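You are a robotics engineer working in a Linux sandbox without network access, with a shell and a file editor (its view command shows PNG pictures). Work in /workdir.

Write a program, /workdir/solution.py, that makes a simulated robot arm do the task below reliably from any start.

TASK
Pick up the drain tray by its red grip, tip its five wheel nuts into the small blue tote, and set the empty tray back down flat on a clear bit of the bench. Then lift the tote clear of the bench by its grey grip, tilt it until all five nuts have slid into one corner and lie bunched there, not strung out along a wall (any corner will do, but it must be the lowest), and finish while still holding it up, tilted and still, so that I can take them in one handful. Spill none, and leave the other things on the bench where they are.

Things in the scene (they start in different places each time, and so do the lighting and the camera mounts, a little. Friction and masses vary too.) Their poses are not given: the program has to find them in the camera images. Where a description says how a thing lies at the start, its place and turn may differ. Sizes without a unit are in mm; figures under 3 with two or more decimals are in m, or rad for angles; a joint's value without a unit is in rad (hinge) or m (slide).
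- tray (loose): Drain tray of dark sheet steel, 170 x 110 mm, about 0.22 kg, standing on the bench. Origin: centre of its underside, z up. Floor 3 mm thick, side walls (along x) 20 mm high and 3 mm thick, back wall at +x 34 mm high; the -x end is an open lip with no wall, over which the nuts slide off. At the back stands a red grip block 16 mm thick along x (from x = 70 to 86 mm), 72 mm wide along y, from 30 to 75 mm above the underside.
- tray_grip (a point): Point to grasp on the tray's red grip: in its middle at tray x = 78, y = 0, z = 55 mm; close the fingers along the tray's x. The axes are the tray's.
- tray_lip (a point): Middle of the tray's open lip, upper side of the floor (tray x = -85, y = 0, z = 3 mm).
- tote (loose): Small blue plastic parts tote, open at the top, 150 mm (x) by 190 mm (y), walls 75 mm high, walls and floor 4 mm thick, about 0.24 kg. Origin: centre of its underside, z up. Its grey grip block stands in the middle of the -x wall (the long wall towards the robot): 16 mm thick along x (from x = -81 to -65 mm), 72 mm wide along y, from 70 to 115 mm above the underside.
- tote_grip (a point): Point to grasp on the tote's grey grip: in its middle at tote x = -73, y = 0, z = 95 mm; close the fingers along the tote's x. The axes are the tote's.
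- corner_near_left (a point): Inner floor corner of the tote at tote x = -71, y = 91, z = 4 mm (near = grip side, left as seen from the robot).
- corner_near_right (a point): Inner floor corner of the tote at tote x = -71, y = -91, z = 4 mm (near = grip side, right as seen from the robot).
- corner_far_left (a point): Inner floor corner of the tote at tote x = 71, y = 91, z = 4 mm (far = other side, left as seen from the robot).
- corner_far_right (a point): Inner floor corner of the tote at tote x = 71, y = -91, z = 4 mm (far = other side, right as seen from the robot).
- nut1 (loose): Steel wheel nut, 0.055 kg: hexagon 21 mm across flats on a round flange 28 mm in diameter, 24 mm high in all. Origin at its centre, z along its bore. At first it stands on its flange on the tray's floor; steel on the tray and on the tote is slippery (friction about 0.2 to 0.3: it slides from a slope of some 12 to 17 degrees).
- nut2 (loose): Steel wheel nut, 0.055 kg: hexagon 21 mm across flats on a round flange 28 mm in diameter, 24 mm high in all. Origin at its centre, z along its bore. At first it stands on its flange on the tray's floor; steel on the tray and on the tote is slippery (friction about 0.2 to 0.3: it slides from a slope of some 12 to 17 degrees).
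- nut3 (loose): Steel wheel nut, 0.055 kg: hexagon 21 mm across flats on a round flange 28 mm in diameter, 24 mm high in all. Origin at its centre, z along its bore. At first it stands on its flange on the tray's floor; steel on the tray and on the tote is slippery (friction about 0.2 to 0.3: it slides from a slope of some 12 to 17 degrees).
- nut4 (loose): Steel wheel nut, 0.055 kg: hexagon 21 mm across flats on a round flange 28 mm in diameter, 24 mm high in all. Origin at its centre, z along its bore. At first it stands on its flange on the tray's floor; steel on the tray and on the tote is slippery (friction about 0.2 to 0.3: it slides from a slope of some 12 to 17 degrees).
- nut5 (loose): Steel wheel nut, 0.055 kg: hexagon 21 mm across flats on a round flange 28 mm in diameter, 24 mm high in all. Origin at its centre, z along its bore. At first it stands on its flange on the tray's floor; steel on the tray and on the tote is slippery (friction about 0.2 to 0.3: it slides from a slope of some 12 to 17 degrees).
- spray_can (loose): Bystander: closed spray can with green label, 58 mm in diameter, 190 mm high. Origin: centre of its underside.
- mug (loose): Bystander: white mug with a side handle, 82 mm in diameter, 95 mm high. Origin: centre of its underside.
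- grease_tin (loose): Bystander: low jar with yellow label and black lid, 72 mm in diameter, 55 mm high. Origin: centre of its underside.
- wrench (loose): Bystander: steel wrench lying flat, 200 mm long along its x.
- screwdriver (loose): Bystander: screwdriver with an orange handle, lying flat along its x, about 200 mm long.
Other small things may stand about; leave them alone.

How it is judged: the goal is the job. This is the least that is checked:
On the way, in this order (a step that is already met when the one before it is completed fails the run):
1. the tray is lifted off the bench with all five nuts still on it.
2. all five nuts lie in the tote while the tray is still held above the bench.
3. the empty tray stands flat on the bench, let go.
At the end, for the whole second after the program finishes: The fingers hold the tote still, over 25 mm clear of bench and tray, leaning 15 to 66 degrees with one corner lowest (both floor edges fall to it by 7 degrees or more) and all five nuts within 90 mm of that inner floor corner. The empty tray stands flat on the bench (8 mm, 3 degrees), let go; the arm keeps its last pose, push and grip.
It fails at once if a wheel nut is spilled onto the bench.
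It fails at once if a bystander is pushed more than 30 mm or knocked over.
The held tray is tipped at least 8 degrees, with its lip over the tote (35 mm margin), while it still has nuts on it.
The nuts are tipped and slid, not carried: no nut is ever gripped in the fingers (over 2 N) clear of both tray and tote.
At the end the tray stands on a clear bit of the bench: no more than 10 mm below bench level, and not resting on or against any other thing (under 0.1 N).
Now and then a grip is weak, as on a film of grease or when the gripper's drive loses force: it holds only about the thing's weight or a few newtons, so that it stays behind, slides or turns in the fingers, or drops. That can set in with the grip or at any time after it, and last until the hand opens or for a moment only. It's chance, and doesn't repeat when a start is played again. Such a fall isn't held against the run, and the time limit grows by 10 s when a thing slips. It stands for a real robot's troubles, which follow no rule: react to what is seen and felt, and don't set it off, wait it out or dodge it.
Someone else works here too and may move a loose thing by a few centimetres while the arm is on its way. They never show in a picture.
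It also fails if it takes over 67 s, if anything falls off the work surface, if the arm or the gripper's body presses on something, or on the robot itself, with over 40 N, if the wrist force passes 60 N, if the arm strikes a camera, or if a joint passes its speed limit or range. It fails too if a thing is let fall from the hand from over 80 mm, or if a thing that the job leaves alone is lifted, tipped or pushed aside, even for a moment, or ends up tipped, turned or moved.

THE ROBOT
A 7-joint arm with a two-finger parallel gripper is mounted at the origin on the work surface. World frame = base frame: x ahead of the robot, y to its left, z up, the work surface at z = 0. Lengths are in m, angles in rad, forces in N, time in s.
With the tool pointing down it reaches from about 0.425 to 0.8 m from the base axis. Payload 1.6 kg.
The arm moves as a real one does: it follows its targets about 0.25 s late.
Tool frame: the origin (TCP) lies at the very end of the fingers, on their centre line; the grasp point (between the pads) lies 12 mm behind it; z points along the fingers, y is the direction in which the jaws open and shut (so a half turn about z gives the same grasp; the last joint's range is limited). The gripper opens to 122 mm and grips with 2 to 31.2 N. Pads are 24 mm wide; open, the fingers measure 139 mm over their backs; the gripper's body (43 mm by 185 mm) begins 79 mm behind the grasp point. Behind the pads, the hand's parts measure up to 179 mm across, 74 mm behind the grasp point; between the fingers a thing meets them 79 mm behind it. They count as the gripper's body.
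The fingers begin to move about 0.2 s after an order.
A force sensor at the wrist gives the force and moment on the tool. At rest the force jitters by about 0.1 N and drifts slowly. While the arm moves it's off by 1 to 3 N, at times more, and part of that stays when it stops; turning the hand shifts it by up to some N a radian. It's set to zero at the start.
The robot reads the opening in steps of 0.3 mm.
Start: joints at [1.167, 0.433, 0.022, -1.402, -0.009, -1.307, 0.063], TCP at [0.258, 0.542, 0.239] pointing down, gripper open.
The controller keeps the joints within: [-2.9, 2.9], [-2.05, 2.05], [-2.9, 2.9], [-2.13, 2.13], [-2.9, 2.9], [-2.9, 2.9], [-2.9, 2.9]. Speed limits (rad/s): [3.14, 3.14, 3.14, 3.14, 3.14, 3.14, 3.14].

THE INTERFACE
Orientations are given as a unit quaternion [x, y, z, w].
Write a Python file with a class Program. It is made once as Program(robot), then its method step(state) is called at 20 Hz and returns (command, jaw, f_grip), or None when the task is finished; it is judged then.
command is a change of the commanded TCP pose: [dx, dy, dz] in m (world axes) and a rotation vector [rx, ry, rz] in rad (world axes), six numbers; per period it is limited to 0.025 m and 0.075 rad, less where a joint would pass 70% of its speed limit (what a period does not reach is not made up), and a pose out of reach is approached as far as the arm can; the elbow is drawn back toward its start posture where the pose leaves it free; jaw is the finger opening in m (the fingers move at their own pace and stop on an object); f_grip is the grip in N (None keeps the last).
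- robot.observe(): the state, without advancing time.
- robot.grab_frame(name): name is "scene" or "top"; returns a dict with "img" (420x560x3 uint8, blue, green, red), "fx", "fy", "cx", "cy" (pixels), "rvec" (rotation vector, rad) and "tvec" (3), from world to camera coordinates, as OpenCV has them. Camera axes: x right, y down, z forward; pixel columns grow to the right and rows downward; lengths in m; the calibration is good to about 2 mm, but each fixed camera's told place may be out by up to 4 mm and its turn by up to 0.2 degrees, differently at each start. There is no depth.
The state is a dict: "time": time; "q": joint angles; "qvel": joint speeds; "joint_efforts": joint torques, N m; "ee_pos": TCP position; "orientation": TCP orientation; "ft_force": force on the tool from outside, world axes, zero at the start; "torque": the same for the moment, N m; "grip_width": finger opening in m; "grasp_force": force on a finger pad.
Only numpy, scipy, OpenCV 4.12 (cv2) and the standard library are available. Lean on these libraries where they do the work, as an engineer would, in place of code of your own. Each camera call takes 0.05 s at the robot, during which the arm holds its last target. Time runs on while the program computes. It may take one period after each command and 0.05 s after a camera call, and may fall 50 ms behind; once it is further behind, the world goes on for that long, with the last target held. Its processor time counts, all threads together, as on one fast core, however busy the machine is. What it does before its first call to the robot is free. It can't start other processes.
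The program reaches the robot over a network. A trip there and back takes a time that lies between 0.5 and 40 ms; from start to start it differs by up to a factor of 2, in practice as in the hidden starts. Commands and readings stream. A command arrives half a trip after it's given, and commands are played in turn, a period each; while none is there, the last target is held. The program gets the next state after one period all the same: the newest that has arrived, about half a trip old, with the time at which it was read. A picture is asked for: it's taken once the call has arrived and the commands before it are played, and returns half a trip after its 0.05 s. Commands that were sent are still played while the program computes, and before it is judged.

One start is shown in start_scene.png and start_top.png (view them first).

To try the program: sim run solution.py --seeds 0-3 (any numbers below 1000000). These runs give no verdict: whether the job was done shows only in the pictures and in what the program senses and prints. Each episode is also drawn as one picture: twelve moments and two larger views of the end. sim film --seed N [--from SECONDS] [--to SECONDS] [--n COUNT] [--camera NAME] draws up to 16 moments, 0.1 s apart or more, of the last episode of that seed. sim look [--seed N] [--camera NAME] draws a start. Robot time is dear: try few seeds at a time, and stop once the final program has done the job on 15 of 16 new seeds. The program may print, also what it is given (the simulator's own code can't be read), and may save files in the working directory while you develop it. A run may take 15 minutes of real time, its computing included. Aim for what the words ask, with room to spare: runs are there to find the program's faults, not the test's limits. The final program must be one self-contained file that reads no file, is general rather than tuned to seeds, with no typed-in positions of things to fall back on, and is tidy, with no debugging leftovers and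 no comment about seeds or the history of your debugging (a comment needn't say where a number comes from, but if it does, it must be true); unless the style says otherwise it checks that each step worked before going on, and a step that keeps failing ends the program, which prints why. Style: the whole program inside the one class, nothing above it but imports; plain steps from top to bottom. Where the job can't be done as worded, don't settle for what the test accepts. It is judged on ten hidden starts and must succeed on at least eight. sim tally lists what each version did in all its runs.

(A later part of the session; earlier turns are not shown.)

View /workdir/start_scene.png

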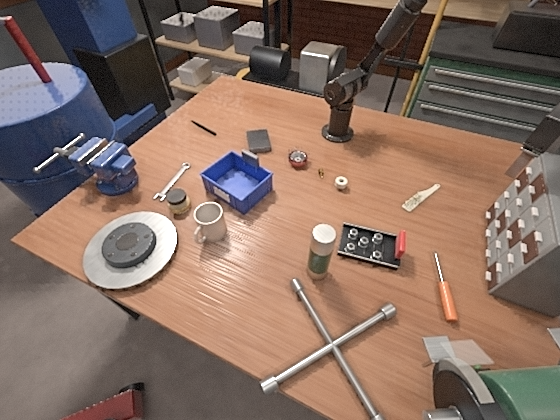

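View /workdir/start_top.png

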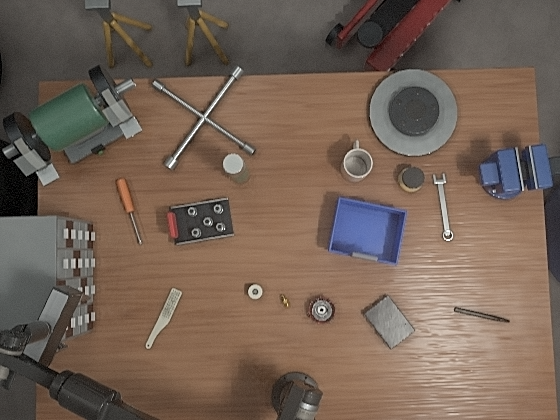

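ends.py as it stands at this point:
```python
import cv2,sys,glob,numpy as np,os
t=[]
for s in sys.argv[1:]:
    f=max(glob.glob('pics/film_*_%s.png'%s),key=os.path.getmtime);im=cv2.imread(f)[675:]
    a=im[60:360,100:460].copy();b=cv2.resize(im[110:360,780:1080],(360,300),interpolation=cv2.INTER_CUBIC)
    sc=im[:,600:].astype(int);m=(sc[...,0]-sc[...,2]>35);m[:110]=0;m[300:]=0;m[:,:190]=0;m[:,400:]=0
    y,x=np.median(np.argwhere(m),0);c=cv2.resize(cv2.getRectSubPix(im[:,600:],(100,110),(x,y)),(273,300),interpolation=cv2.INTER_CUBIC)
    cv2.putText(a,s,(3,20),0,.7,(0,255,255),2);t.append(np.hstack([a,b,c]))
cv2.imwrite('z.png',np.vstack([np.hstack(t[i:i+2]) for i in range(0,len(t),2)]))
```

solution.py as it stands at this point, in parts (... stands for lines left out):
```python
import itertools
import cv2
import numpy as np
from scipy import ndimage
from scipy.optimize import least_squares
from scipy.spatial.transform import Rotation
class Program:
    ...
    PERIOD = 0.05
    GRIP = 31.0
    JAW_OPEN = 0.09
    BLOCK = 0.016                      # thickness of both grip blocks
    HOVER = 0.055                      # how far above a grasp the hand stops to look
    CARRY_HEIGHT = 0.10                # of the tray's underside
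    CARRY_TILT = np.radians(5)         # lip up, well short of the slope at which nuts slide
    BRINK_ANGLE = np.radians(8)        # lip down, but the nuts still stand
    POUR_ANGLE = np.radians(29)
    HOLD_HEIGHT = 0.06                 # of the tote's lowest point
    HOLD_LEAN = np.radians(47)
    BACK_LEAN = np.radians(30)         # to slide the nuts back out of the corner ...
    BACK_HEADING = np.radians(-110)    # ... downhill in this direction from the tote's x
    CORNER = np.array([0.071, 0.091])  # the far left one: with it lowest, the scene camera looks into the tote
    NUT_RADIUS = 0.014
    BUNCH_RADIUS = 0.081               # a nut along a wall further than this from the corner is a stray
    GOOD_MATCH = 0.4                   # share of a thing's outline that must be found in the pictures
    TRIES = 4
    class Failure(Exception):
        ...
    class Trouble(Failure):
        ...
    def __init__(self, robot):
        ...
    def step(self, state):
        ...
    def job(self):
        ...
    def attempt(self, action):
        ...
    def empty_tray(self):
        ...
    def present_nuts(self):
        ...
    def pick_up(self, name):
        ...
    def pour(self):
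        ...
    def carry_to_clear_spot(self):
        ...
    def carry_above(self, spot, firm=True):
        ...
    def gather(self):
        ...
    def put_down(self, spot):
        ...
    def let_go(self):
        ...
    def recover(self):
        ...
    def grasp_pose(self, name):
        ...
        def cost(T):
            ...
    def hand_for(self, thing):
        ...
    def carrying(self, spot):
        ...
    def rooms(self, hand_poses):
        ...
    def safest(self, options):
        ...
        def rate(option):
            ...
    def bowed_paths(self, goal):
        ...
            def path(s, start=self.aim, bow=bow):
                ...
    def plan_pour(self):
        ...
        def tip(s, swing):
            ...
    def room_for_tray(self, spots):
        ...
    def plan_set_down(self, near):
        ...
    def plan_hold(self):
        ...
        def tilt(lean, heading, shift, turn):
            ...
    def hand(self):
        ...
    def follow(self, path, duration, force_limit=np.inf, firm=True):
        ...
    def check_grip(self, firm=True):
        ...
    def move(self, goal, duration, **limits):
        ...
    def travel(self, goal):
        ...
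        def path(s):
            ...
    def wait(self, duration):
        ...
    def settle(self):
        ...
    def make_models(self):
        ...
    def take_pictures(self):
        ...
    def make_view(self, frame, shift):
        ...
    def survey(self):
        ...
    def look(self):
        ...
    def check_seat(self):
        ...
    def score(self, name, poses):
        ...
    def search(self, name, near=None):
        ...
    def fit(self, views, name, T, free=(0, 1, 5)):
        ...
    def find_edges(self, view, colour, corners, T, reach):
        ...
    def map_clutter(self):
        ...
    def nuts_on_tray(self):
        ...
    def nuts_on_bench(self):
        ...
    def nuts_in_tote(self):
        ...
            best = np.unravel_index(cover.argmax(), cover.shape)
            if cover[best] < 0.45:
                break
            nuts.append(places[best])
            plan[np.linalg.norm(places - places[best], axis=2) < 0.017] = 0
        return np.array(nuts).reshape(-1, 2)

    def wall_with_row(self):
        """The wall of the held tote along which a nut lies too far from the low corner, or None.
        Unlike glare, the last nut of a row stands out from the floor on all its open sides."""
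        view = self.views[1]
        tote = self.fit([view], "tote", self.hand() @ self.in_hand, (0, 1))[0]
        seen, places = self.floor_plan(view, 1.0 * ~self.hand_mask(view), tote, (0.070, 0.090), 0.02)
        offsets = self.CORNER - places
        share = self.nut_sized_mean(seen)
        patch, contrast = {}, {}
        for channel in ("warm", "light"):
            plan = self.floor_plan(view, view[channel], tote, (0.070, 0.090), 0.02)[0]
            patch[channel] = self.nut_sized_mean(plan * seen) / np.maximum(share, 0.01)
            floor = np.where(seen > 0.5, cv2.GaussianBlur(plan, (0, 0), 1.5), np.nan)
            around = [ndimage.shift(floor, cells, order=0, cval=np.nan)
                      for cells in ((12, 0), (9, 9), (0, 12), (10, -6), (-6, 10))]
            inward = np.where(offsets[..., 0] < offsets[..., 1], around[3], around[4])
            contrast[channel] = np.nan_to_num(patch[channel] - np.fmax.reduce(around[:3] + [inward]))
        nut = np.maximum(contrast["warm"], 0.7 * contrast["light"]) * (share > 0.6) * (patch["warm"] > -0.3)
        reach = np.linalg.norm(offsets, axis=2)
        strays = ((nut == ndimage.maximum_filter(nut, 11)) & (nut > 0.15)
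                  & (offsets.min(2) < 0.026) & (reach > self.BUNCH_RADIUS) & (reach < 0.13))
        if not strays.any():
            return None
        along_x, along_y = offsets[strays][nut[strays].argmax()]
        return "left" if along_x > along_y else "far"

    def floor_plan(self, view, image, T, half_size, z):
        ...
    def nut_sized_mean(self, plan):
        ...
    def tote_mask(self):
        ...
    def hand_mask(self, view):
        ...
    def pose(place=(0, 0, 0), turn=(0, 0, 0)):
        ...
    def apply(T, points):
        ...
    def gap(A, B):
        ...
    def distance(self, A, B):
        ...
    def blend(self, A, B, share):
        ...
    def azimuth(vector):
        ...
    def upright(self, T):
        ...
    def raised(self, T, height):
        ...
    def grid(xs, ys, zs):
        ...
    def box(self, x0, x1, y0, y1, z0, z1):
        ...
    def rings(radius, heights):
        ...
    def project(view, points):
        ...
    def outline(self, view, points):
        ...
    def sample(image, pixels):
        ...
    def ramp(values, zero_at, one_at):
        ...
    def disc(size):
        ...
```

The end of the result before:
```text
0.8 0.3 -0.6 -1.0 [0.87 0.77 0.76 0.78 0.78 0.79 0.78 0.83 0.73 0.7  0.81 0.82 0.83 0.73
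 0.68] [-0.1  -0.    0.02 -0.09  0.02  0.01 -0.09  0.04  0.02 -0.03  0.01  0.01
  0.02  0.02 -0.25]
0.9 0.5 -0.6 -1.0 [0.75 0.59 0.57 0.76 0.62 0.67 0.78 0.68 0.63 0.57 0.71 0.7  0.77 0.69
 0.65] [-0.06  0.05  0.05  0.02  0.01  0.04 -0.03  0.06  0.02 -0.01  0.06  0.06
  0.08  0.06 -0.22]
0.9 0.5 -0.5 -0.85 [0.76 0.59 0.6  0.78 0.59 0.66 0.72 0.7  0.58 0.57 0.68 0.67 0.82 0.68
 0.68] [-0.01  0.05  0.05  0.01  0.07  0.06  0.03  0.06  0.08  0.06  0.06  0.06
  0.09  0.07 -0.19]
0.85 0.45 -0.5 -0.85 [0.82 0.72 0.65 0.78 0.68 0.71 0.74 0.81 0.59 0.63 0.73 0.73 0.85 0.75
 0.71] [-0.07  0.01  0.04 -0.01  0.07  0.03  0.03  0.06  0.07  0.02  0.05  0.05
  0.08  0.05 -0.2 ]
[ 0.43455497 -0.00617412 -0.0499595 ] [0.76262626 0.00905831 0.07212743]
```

```bash
cd /workdir; md5sum solution.py; sim run solution.py --seeds 400-407 | grep -v "drawn\|printed"; python3 ends.py $(seq 400 407)
```

View /workdir/z.png

```text
815ab7efd672e28972ba61e80755c085  solution.py
seed 400: ran (37.78 s, 0.26 s of it while the program computed)
  peaks (forces smoothed over 0.04 s; joint_speed as a share of its limit): {'wrist_N': 6.4, 'joint_speed': 0.58}
    Done: the tote is held tilted, with the nuts bunched in its far left corner.
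seed 401: ran (36.18 s, 0.3 s of it while the program computed)
  peaks (forces smoothed over 0.04 s; joint_speed as a share of its limit): {'wrist_N': 6.27, 'joint_speed': 0.33}
    Done: the tote is held tilted, with the nuts bunched in its far left corner.
seed 402: ran (38.22 s, 0.38 s of it while the program computed)
  peaks (forces smoothed over 0.04 s; joint_speed as a share of its limit): {'wrist_N': 6.86, 'joint_speed': 0.58}; upsets: ['tote was moved 20 mm at 9.7 s']
    Done: the tote is held tilted, with the nuts bunched in its far left corner.
seed 403: ran (41.55 s, 0.32 s of it while the program computed)
  peaks (forces smoothed over 0.04 s; joint_speed as a share of its limit): {'wrist_N': 5.95, 'joint_speed': 0.32}; upsets: ['tote was moved 28 mm at 11.8 s']
    Done: the tote is held tilted, with the nuts bunched in its far left corner.
seed 404: ran (36.4 s, 0.56 s of it while the program computed)
  peaks (forces smoothed over 0.04 s; joint_speed as a share of its limit): {'wrist_N': 5.29, 'joint_speed': 0.63}
    Done: the tote is held tilted, with the nuts bunched in its far left corner.
seed 405: ran (50.21 s, 0.5 s of it while the program computed)
  peaks (forces smoothed over 0.04 s; joint_speed as a share of its limit): {'wrist_N': 5.9, 'joint_speed': 0.29}
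    6.8 s: the grip on the tray is weak (21 N at 16 mm)
    36.1 s: the grip on the tote is weak (9 N at 16 mm)
    Done: the tote is held tilted, with the nuts bunched in its far left corner.
seed 406: ran (36.54 s, 0.75 s of it while the program computed)
  peaks (forces smoothed over 0.04 s; joint_speed as a share of its limit): {'wrist_N': 6.34, 'joint_speed': 0.3}
    Done: the tote is held tilted, with the nuts bunched in its far left corner.
seed 407: ran (38.77 s, 0.69 s of it while the program computed)
  peaks (forces smoothed over 0.04 s; joint_speed as a share of its limit): {'wrist_N': 6.45, 'joint_speed': 0.29}
    Done: the tote is held tilted, with the nuts bunched in its far left corner.
8 run
```

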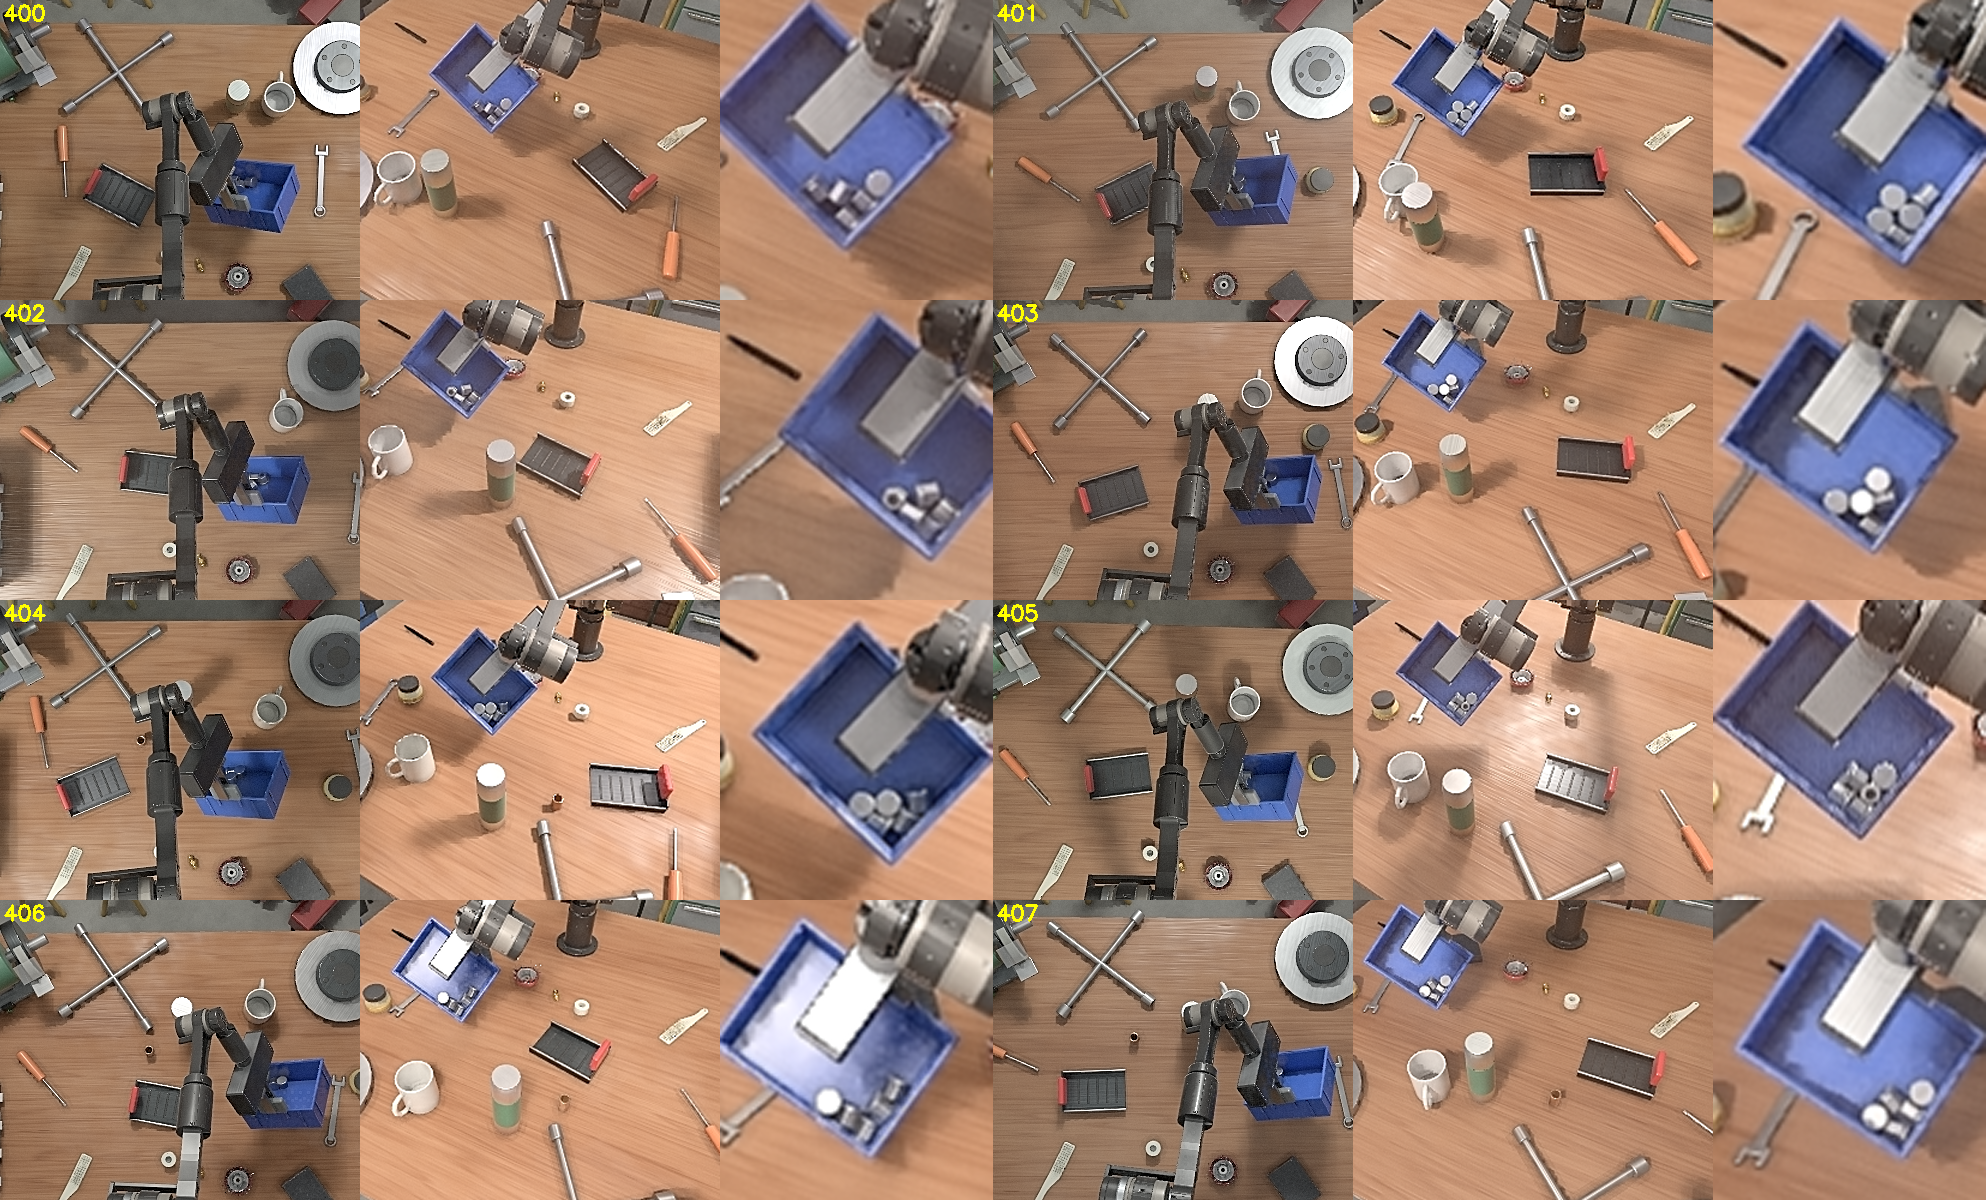

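```bash
cd /workdir; md5sum solution.py; sim run solution.py --seeds 408-415 | grep -v "drawn\|printed"; python3 ends.py $(seq 408 415)
```

```text
815ab7efd672e28972ba61e80755c085  solution.py
seed 408: ran (41.28 s, 1.68 s of it while the program computed)
  peaks (forces smoothed over 0.04 s; joint_speed as a share of its limit): {'wrist_N': 6.15, 'joint_speed': 0.31}; upsets: ['tote was moved 26 mm at 13.0 s']
    Done: the tote is held tilted, with the nuts bunched in its far left corner.
seed 409: ran (36.77 s, 0.42 s of it while the program computed)
  peaks (forces smoothed over 0.04 s; joint_speed as a share of its limit): {'wrist_N': 6.31, 'joint_speed': 0.29}
    Done: the tote is held tilted, with the nuts bunched in its far left corner.
seed 410: ran (37.48 s, 1.23 s of it while the program computed)
  peaks (forces smoothed over 0.04 s; joint_speed as a share of its limit): {'wrist_N': 5.81, 'joint_speed': 0.57}
    Done: the tote is held tilted, with the nuts bunched in its far left corner.
seed 411: ran (49.53 s, 0.59 s of it while the program computed)
  peaks (forces smoothed over 0.04 s; joint_speed as a share of its limit): {'wrist_N': 5.8, 'joint_speed': 0.31}
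    38.8 s: the nuts are strung out along the left wall
    Done: the tote is held tilted, with the nuts bunched in its far left corner.
seed 412: ran (43.51 s, 0.57 s of it while the program computed)
  peaks (forces smoothed over 0.04 s; joint_speed as a share of its limit): {'wrist_N': 6.12, 'joint_speed': 0.52}
    7.5 s: the tray is not between the fingers
    Done: the tote is held tilted, with the nuts bunched in its far left corner.
seed 413: ran (37.15 s, 0.72 s of it while the program computed)
  peaks (forces smoothed over 0.04 s; joint_speed as a share of its limit): {'wrist_N': 5.49, 'joint_speed': 0.39}
    Done: the tote is held tilted, with the nuts bunched in its far left corner.
seed 414: ran (38.68 s, 0.44 s of it while the program computed)
  peaks (forces smoothed over 0.04 s; joint_speed as a share of its limit): {'wrist_N': 6.04, 'joint_speed': 0.63}
    Done: the tote is held tilted, with the nuts bunched in its far left corner.
seed 415: ran (37.38 s, 0.44 s of it while the program computed)
  peaks (forces smoothed over 0.04 s; joint_speed as a share of its limit): {'wrist_N': 5.32, 'joint_speed': 0.27}
    Done: the tote is held tilted, with the nuts bunched in its far left corner.
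8 run
```

View /workdir/z.png

```bash
cd /workdir; sim tally | tail -40; cat ends.py; ls *.png | head -50
```

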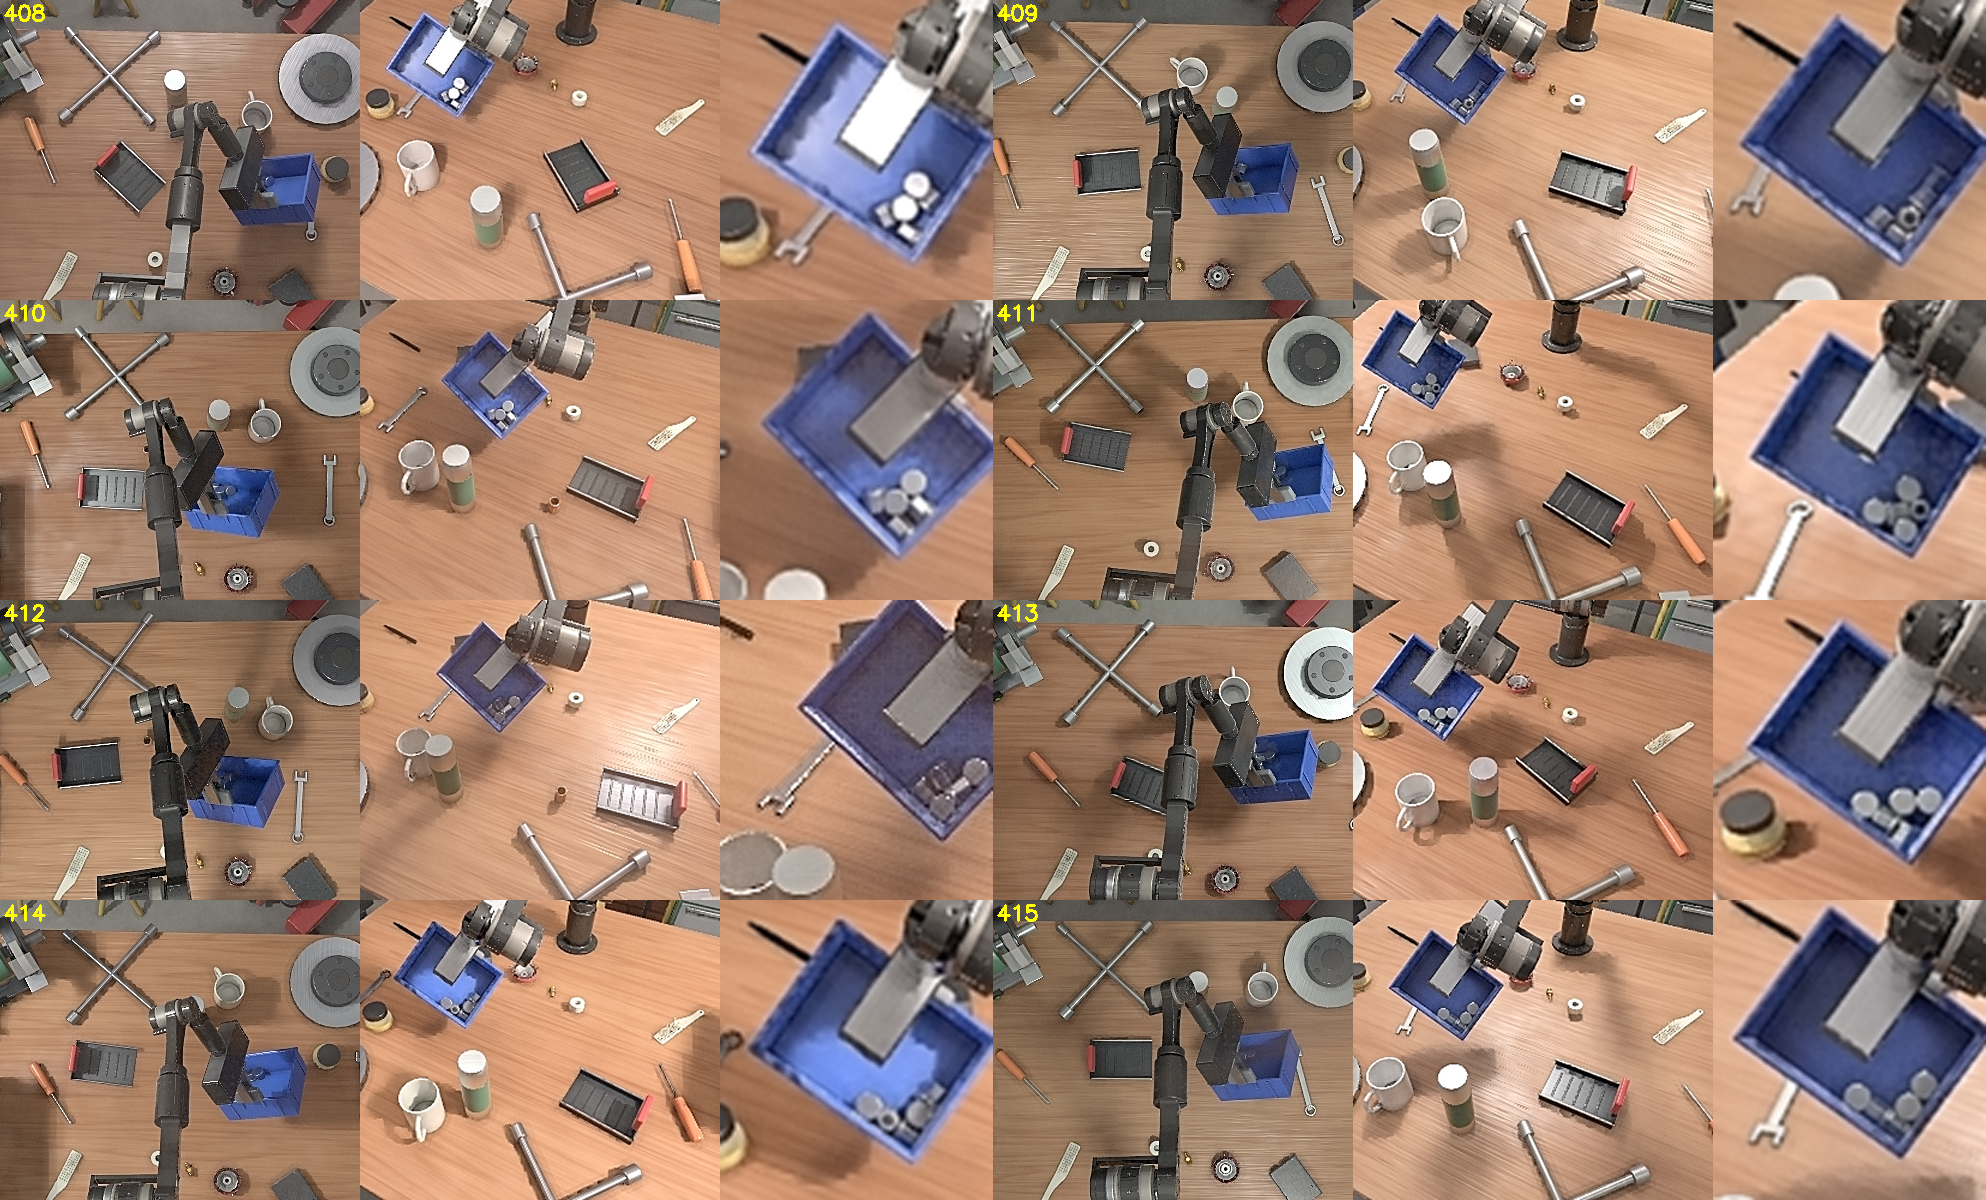

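```text
versions 1-4: 29 runs
version 5, dev.py: 4 runs, on seeds 17-20; peak wrist force 12 N, highest fall 69 mm, largest shift of a thing to be left alone 48 mm
version 6, dev.py: 5 runs, on seeds 19,21-24; peak wrist force 10 N, highest fall 52 mm, largest shift of a thing to be left alone 0 mm
version 7, exp.py: 4 runs, on seeds 25-28; peak wrist force 7 N, highest fall 55 mm, largest shift of a thing to be left alone 0 mm
version 8, exp.py: 4 runs, on seeds 25-28; peak wrist force 7 N, highest fall 50 mm, largest shift of a thing to be left alone 0 mm
version 9, solution.py: 8 runs, on seeds 100-107; peak wrist force 10 N, highest fall 56 mm, largest shift of a thing to be left alone 0 mm
version 10, exp.py: 1 runs, on seeds 102; peak wrist force 11 N, highest fall 55 mm, largest shift of a thing to be left alone 0 mm
version 11, dev.py: 1 runs, on seeds 102; peak wrist force 6 N, highest fall 45 mm, largest shift of a thing to be left alone 0 mm
version 12, solution.py: 8 runs, on seeds 200-207; peak wrist force 7 N, highest fall 55 mm, largest shift of a thing to be left alone 0 mm
version 13, exp.py: 1 runs, on seeds 202; peak wrist force 6 N, highest fall 44 mm, largest shift of a thing to be left alone 0 mm
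version 14, solution.py: 8 runs, on seeds 300-307; peak wrist force 13 N, highest fall 56 mm, largest shift of a thing to be left alone 0 mm
version 15, exp.py: 1 runs, on seeds 304; peak wrist force 6 N, highest fall 1 mm, largest shift of a thing to be left alone 0 mm
version 16, solution.py as it stands: 16 runs, on seeds 400-415; peak wrist force 7 N, highest fall 54 mm, largest shift of a thing to be left alone 0 mm
import cv2,sys,glob,numpy as np,os
t=[]
for s in sys.argv[1:]:
    f=max(glob.glob('pics/film_*_%s.png'%s),key=os.path.getmtime);im=cv2.imread(f)[675:]
    a=im[60:360,100:460].copy();b=cv2.resize(im[110:360,780:1080],(360,300),interpolation=cv2.INTER_CUBIC)
    sc=im[:,600:].astype(int);m=(sc[...,0]-sc[...,2]>35);m[:110]=0;m[300:]=0;m[:,:190]=0;m[:,400:]=0
    y,x=np.median(np.argwhere(m),0);c=cv2.resize(cv2.getRectSubPix(im[:,600:],(100,110),(x,y)),(273,300),interpolation=cv2.INTER_CUBIC)
    cv2.putText(a,s,(3,20),0,.7,(0,255,255),2);t.append(np.hstack([a,b,c]))
cv2.imwrite('z.png',np.vstack([np.hstack(t[i:i+2]) for i in range(0,len(t),2)]))
m_scene0.png
m_scene1.png
m_top0.png
m_top1.png
start_scene.png
start_top.png
z.png
z1.png
```

```bash
cd /workdir; sim film --seed 412 --from 4 --to 12 --n 12 --camera scene; sim film --seed 409 --from 36 --to 37.5 --n 2 --camera scene; grep -n "not between the fingers" -B22 -A12 solution.py; wc -l solution.py
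```

```text
picture: /workdir/pics/part_2_412.png
picture: /workdir/pics/part_3_409.png
387-
388-    def hand(self):
389-        return self.pose(self.state["ee_pos"], Rotation.from_quat(self.state["orientation"]).as_rotvec())
390-
391-    def follow(self, path, duration, force_limit=np.inf, firm=True):
392-        """Runs smoothly along path(0..1), watching the grip. Stops and returns False if the hand meets something."""
393-        count = int(np.ceil(duration / self.PERIOD - 1e-6))
394-        force = self.state["ft_force"]
395-        for u in np.arange(1, count + 1) / count:
396-            blocked = np.linalg.norm(self.state["ft_force"] - force) > force_limit
397-            target = self.hand() if blocked else path(u ** 3 * (10 - 15 * u + 6 * u * u))
398-            change, self.aim = self.gap(self.aim, target), target
399-            yield change, self.jaw, self.GRIP
400-            if self.held:
401-                self.check_grip(firm)
402-            if blocked:
403-                return False
404-        return True
405-
406-    def check_grip(self, firm=True):
407-        width, force = self.state["grip_width"], self.state["grasp_force"]
408-        if width < self.BLOCK / 2:
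409:            raise self.Trouble(f"the {self.held} is not between the fingers")
410-        if firm and (abs(width - self.BLOCK) > 0.002 or force < 0.7 * self.GRIP):
411-            raise self.Trouble(f"the grip on the {self.held} is weak ({force:.0f} N at {width * 1e3:.0f} mm)")
412-
413-    def move(self, goal, duration, **limits):
414-        start = self.aim
415-        return (yield from self.follow(lambda s: self.blend(start, goal, s), duration, **limits))
416-
417-    def travel(self, goal):
418-        """Takes the empty hand to the goal, in an arch over the tall things if the way is long."""
419-        start = self.aim
420-        length = self.distance(start, goal)
421-        top = 0.25 if length > 0.1 else 0
798 solution.py
```

View /workdir/pics/part_2_412.png

View /workdir/pics/part_3_409.png

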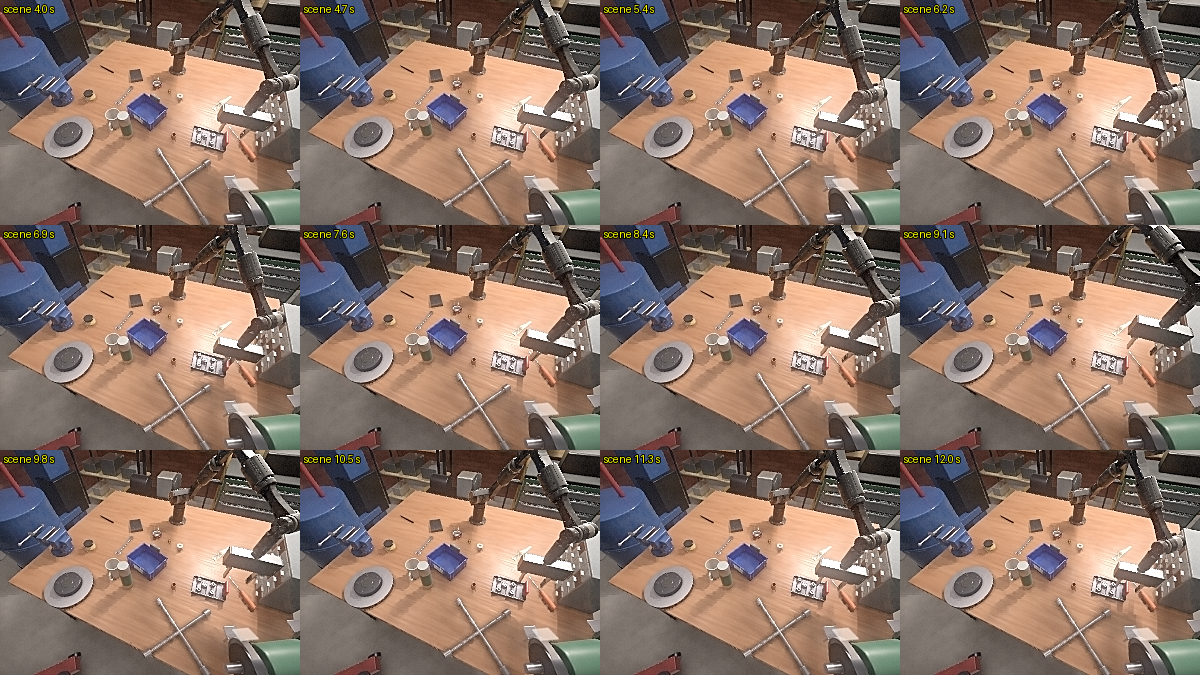

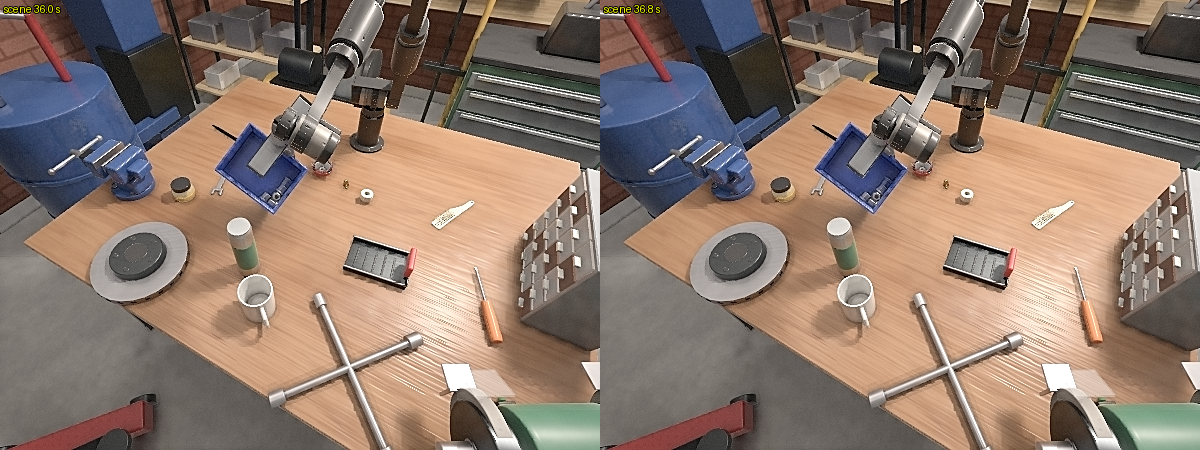

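```bash
cd /workdir; sim film --seed 409 --from 36.7 --to 36.8 --n 1 --camera scene; python3 -c "
import cv2,glob,os,numpy as np
f=max(glob.glob('pics/part_*_409.png'),key=os.path.getmtime);im=cv2.imread(f);print(im.shape)
k=im.shape[0]/450
c=im[int(115*k):int(225*k),int(210*k):int(320*k)]
c=cv2.resize(c,(990,990),interpolation=cv2.INTER_CUBIC)
cv2.imwrite('z1.png',(255*(c/255.)**.65).astype('uint8'))"; grep -n "strung" -B40 -A25 solution.py | sed -n 1,220p
```

View /workdir/z1.png

```text
picture: /workdir/pics/part_4_409.png
(450, 1200, 3)
186-            spot = self.plan_set_down(self.home)
187-            yield from self.carry_above(spot)
188-            yield from self.settle()
189-            self.look()
190-            self.check_seat()
191-            if self.room_for_tray([spot])[0] > 0.006:
192-                return spot
193-        raise self.Trouble("there is no clear bit of bench for the tray")
194-
195-    def carry_above(self, spot, firm=True):
196-        path = self.safest(self.bowed_paths(self.hand_for(self.carrying(spot))))
197-        yield from self.follow(path, 0.6 + 5 * self.distance(path(0), path(1)), firm=firm)
198-
199-    def gather(self):
200-        diagonal = np.pi / 4
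201-        tilt = self.plan_hold()
202-        if self.distance(self.aim, tilt(0, diagonal)) > 0.001:
203-            yield from self.move(tilt(0, diagonal), 0.8)
204-        wall = None
205-        for _ in range(3):
206-            if wall:
207-                # Level out and send the nuts back to the right-hand wall, for a fresh run at the corner.
208-                yield from self.follow(lambda s: tilt((1 - s) * self.HOLD_LEAN, diagonal), 1.6)
209-                yield from self.follow(lambda s: tilt(s * self.BACK_LEAN, self.BACK_HEADING), 1.4)
210-                yield from self.wait(0.3)
211-                yield from self.follow(lambda s: tilt((1 - s) * self.BACK_LEAN, self.BACK_HEADING), 1.1)
212-                self.nuts_centre = np.array([0.015 if wall == "far" else -0.02, -0.065])
213-            # Aim the slope from the nuts straight at the corner, so that they arrive as a heap and not in file.
214-            towards = self.CORNER - self.NUT_RADIUS - self.nuts_centre
215-            heading = np.clip(self.azimuth(towards), np.radians(30), np.radians(80))
216-            yield from self.follow(lambda s: tilt(s * self.HOLD_LEAN, heading), 2.8)
217-            yield from self.follow(lambda s: tilt(self.HOLD_LEAN, heading + s * (diagonal - heading)), 1.0)
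218-            yield from self.settle()
219-            yield from self.wait(0.4)
220-            self.look()
221-            self.check_seat()
222-            wall = self.wall_with_row()
223-            if not wall:
224-                yield from self.wait(0.2)
225-                return
226:            print(f"{self.state['time']:.1f} s: the nuts are strung out along the {wall} wall")
227-        raise self.Failure("the nuts will not bunch in the corner")
228-
229-    def put_down(self, spot):
230-        """Lowers the held thing on to the bench, lets go, and lifts the hand off it."""
231-        down = self.hand_for(spot)
232-        if self.aim[2, 3] > down[2, 3] + 0.035:
233-            yield from self.move(self.raised(down, 0.03), 0.5 + 5 * self.distance(self.aim, down), firm=False)
234-        yield from self.move(down, 1.3, force_limit=9, firm=False)
235-        yield from self.follow(lambda s: self.aim, 0.2, firm=False)
236-        self.at[self.held] = spot
237-        yield from self.let_go()
238-
239-    def let_go(self):
240-        self.held, self.jaw = None, self.JAW_OPEN
241-        yield from self.wait(0.6)
242-        yield from self.move(self.aim @ self.pose((0, 0, -0.07)), 0.7)
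243-        yield from self.wait(0.15)
244-
245-    def recover(self):
246-        """Gets whatever is in the fingers on to the bench, opens them, and finds the things again."""
247-        try:
248-            if self.held:
249-                self.check_grip(firm=False)
250-                spot, now = self.at[self.held], self.aim @ self.in_hand
251-                if self.held == "tray" and np.hypot(*(now - spot)[:2, 3]) > 0.025:
```

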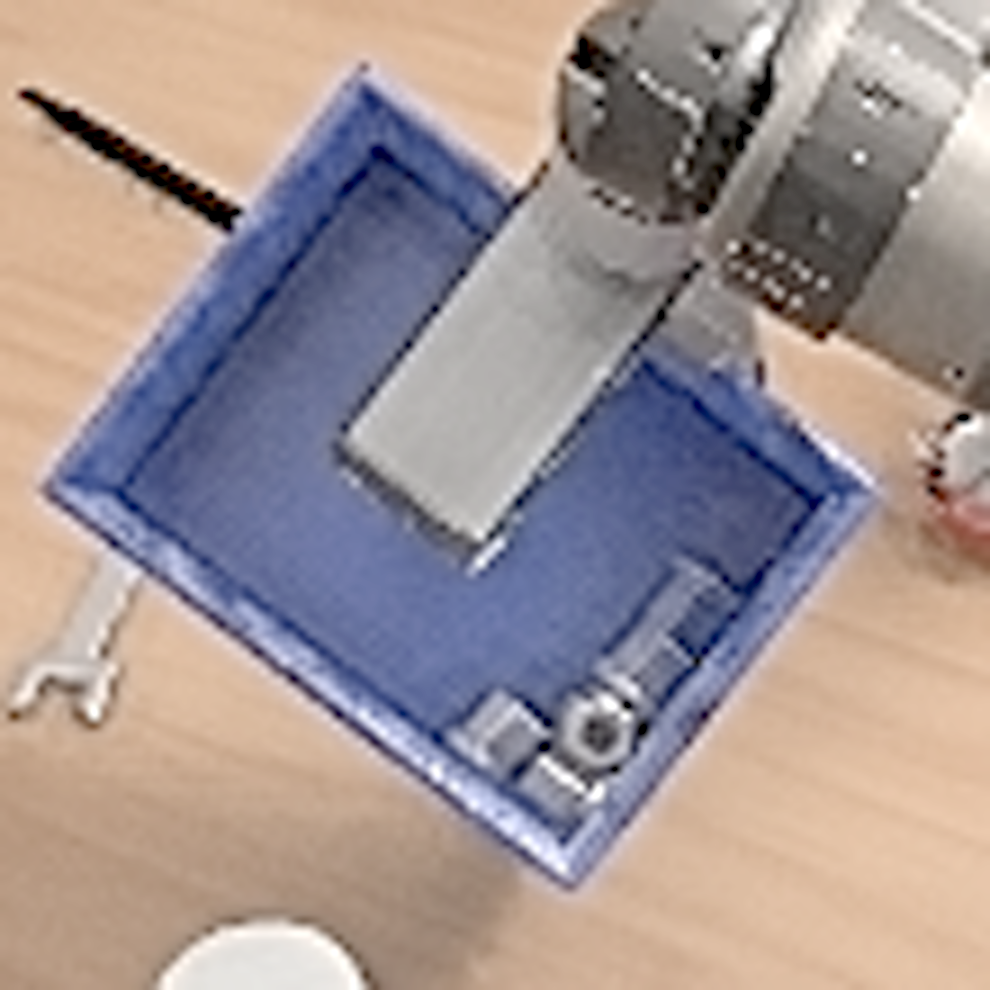

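```bash
cd /workdir; cat > zoom.py <<'E'
import cv2,sys,glob,numpy as np,os
t=[]
for s in range(400,416):
    f=max(glob.glob('pics/film_*_%s.png'%s),key=os.path.getmtime);im=cv2.imread(f)[675:]
    sc=im[:,600:].astype(int);m=(sc[...,0]-sc[...,2]>25);m[:110]=0;m[300:]=0;m[:,:190]=0;m[:,400:]=0
    n,l,st,ce=cv2.connectedComponentsWithStats(cv2.morphologyEx(m.astype('uint8'),cv2.MORPH_CLOSE,np.ones((5,5))));k=1+np.argmax(st[1:,4])
    x,y=st[k,0]+st[k,2]/2,st[k,1]+st[k,3]/2
    c=cv2.resize(cv2.getRectSubPix(im[:,600:],(96,96),(x+4,y+4)),(480,480),interpolation=cv2.INTER_CUBIC)
    c=(255*(c/255.)**.7).astype('uint8')
    cv2.putText(c,str(s),(3,25),0,.9,(0,0,255),2);t.append(c)
for j,n in enumerate(['z.png','z1.png']):
    cv2.imwrite(n,np.vstack([np.hstack(t[8*j+i:8*j+i+4]) for i in (0,4)]))
E
python3 zoom.py; grep -n "def wall_with_row" -A32 solution.py
```

View /workdir/z.png

View /workdir/z1.png

```text
684:    def wall_with_row(self):
685-        """The wall of the held tote along which a nut lies too far from the low corner, or None.
686-        Unlike glare, the last nut of a row stands out from the floor on all its open sides."""
687-        view = self.views[1]
688-        tote = self.fit([view], "tote", self.hand() @ self.in_hand, (0, 1))[0]
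689-        seen, places = self.floor_plan(view, 1.0 * ~self.hand_mask(view), tote, (0.070, 0.090), 0.02)
690-        offsets = self.CORNER - places
691-        share = self.nut_sized_mean(seen)
692-        patch, contrast = {}, {}
693-        for channel in ("warm", "light"):
694-            plan = self.floor_plan(view, view[channel], tote, (0.070, 0.090), 0.02)[0]
695-            patch[channel] = self.nut_sized_mean(plan * seen) / np.maximum(share, 0.01)
696-            floor = np.where(seen > 0.5, cv2.GaussianBlur(plan, (0, 0), 1.5), np.nan)
697-            around = [ndimage.shift(floor, cells, order=0, cval=np.nan)
698-                      for cells in ((12, 0), (9, 9), (0, 12), (10, -6), (-6, 10))]
699-            inward = np.where(offsets[..., 0] < offsets[..., 1], around[3], around[4])
700-            contrast[channel] = np.nan_to_num(patch[channel] - np.fmax.reduce(around[:3] + [inward]))
701-        nut = np.maximum(contrast["warm"], 0.7 * contrast["light"]) * (share > 0.6) * (patch["warm"] > -0.3)
702-        reach = np.linalg.norm(offsets, axis=2)
703-        strays = ((nut == ndimage.maximum_filter(nut, 11)) & (nut > 0.15)
704-                  & (offsets.min(2) < 0.026) & (reach > self.BUNCH_RADIUS) & (reach < 0.13))
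705-        if not strays.any():
706-            return None
707-        along_x, along_y = offsets[strays][nut[strays].argmax()]
708-        return "left" if along_x > along_y else "far"
709-
710-    def floor_plan(self, view, image, T, half_size, z):
711-        """The image resampled, in 2 mm cells, on a plane of the frame T, and each cell's (x, y)."""
712-        xs, ys = (np.arange(-half, half + 0.001, 0.002) for half in half_size)
713-        points = self.grid(xs, ys, z).reshape(len(xs), len(ys), 3)
714-        return self.sample(image, self.project(view, self.apply(T, points))), points[..., :2]
715-
716-    def nut_sized_mean(self, plan):
```

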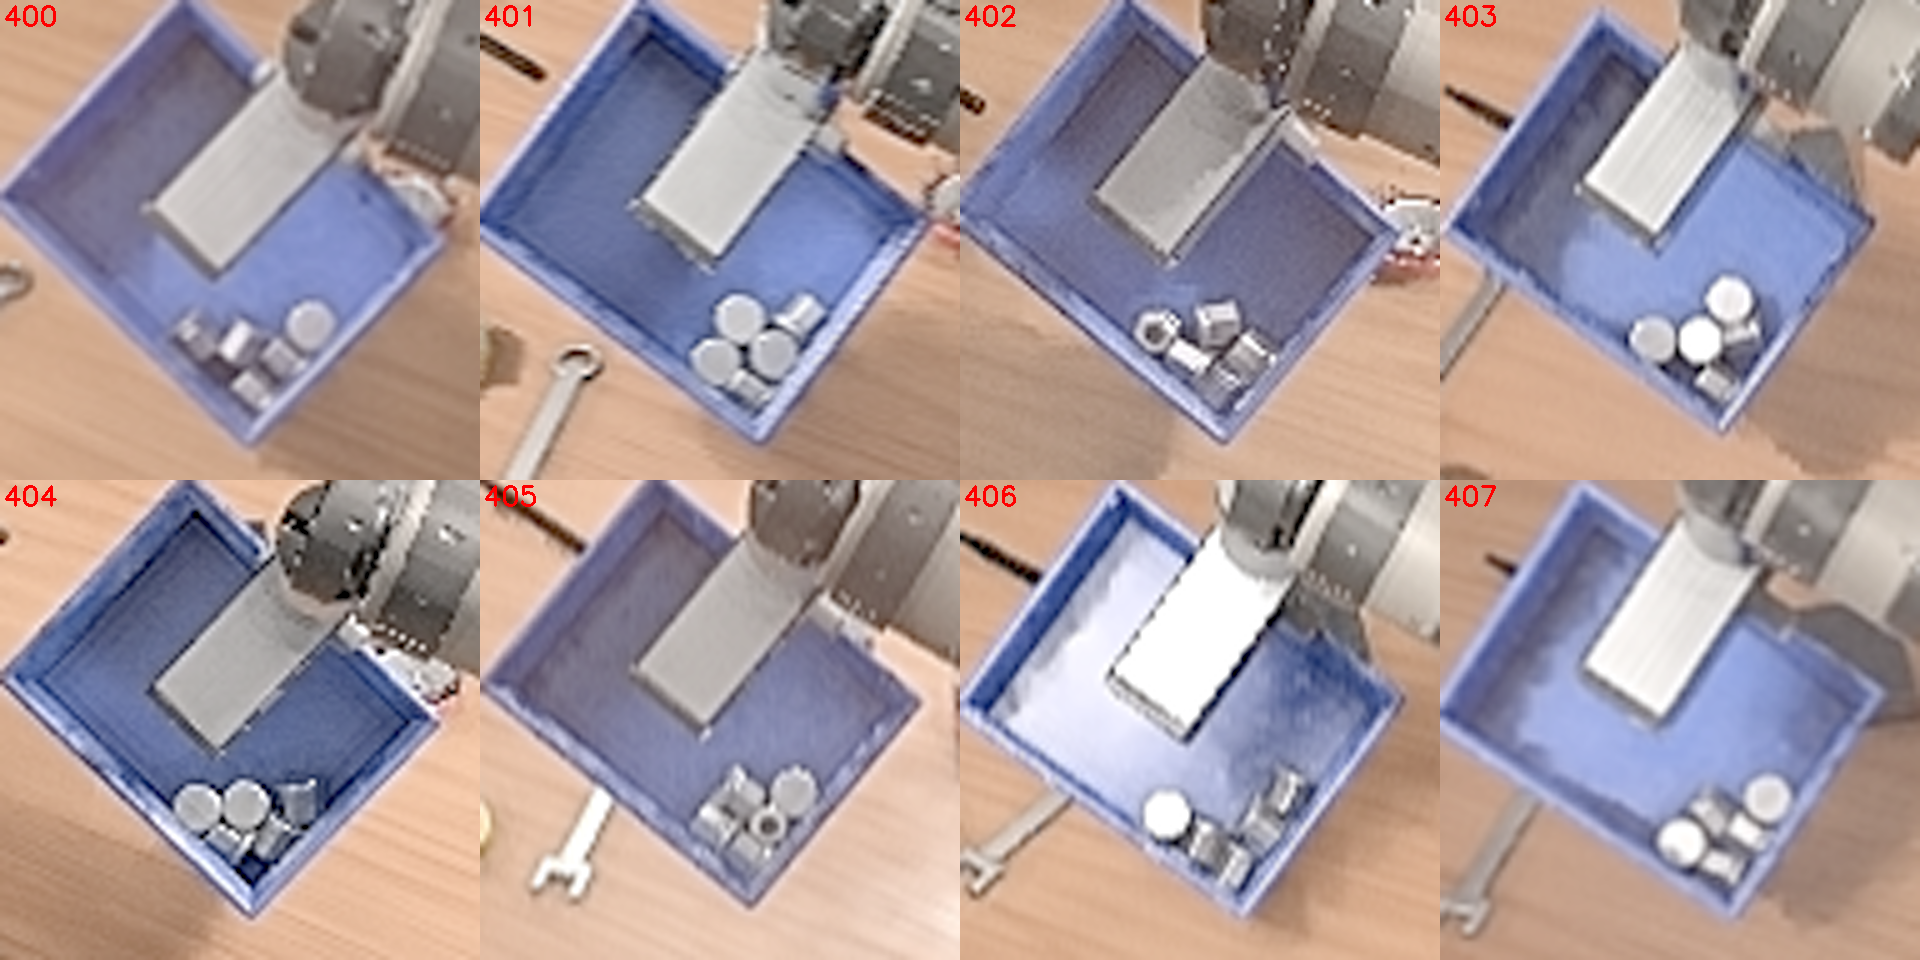

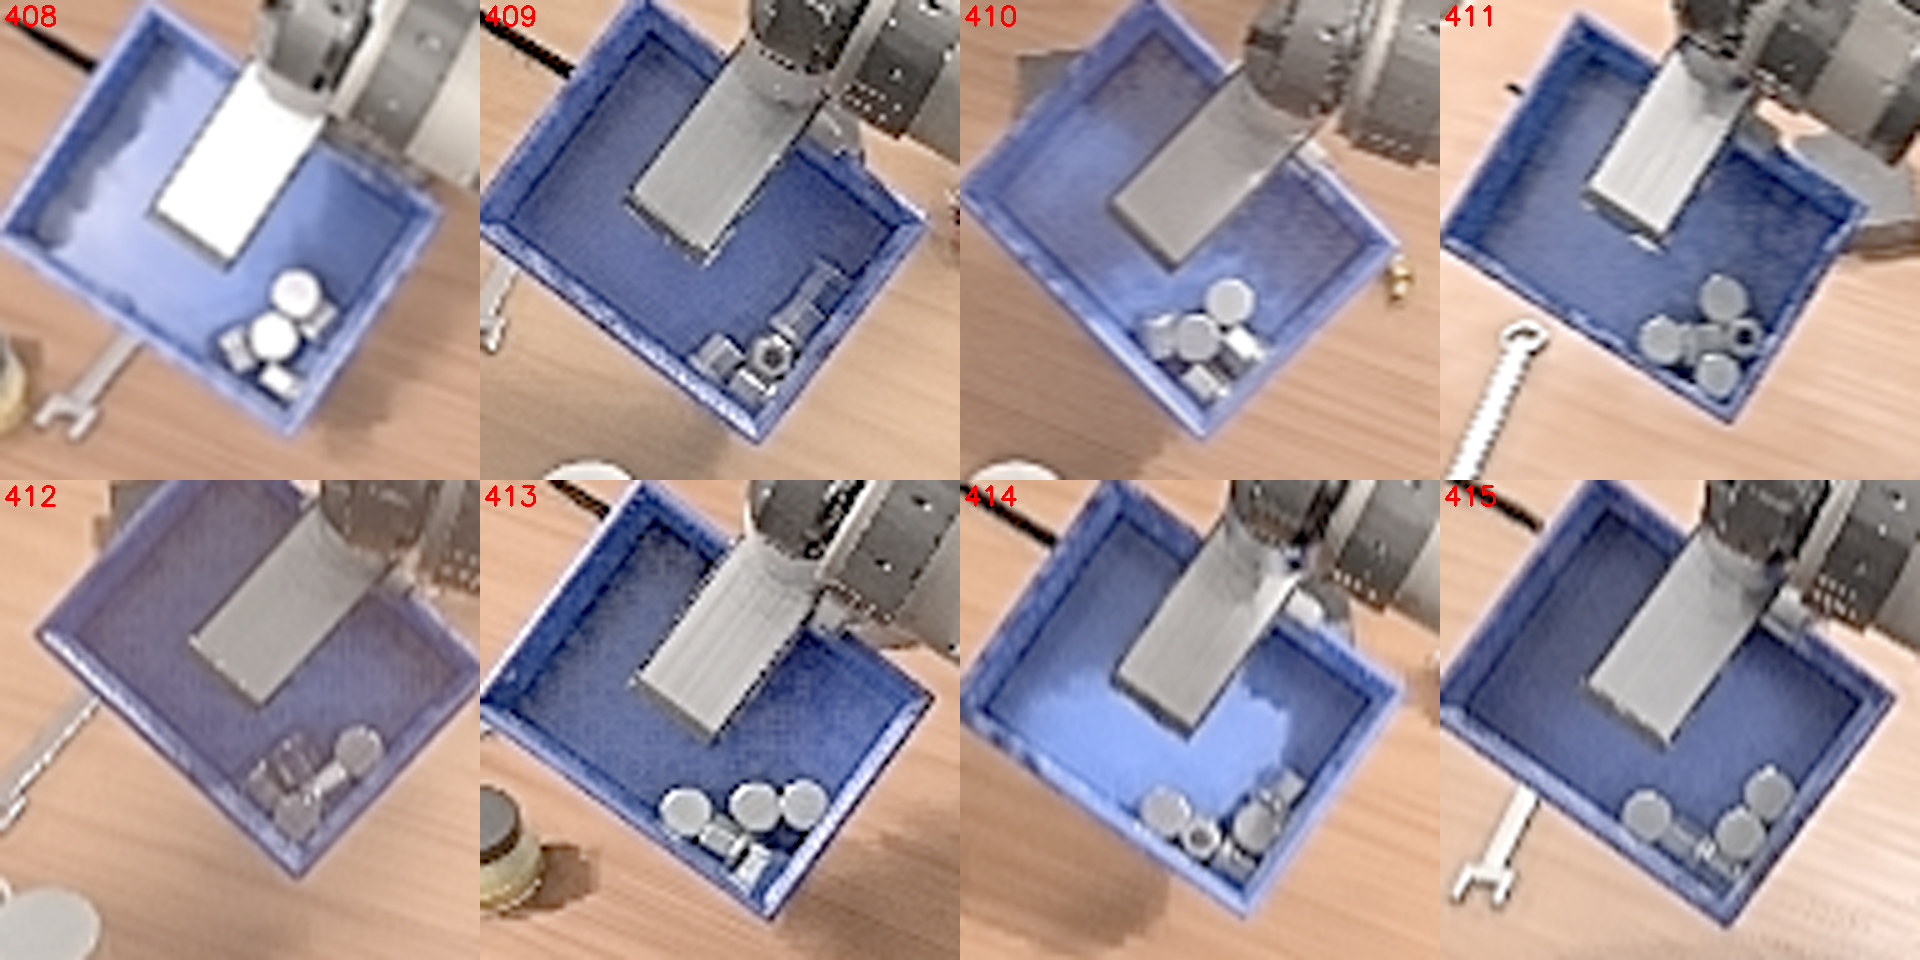

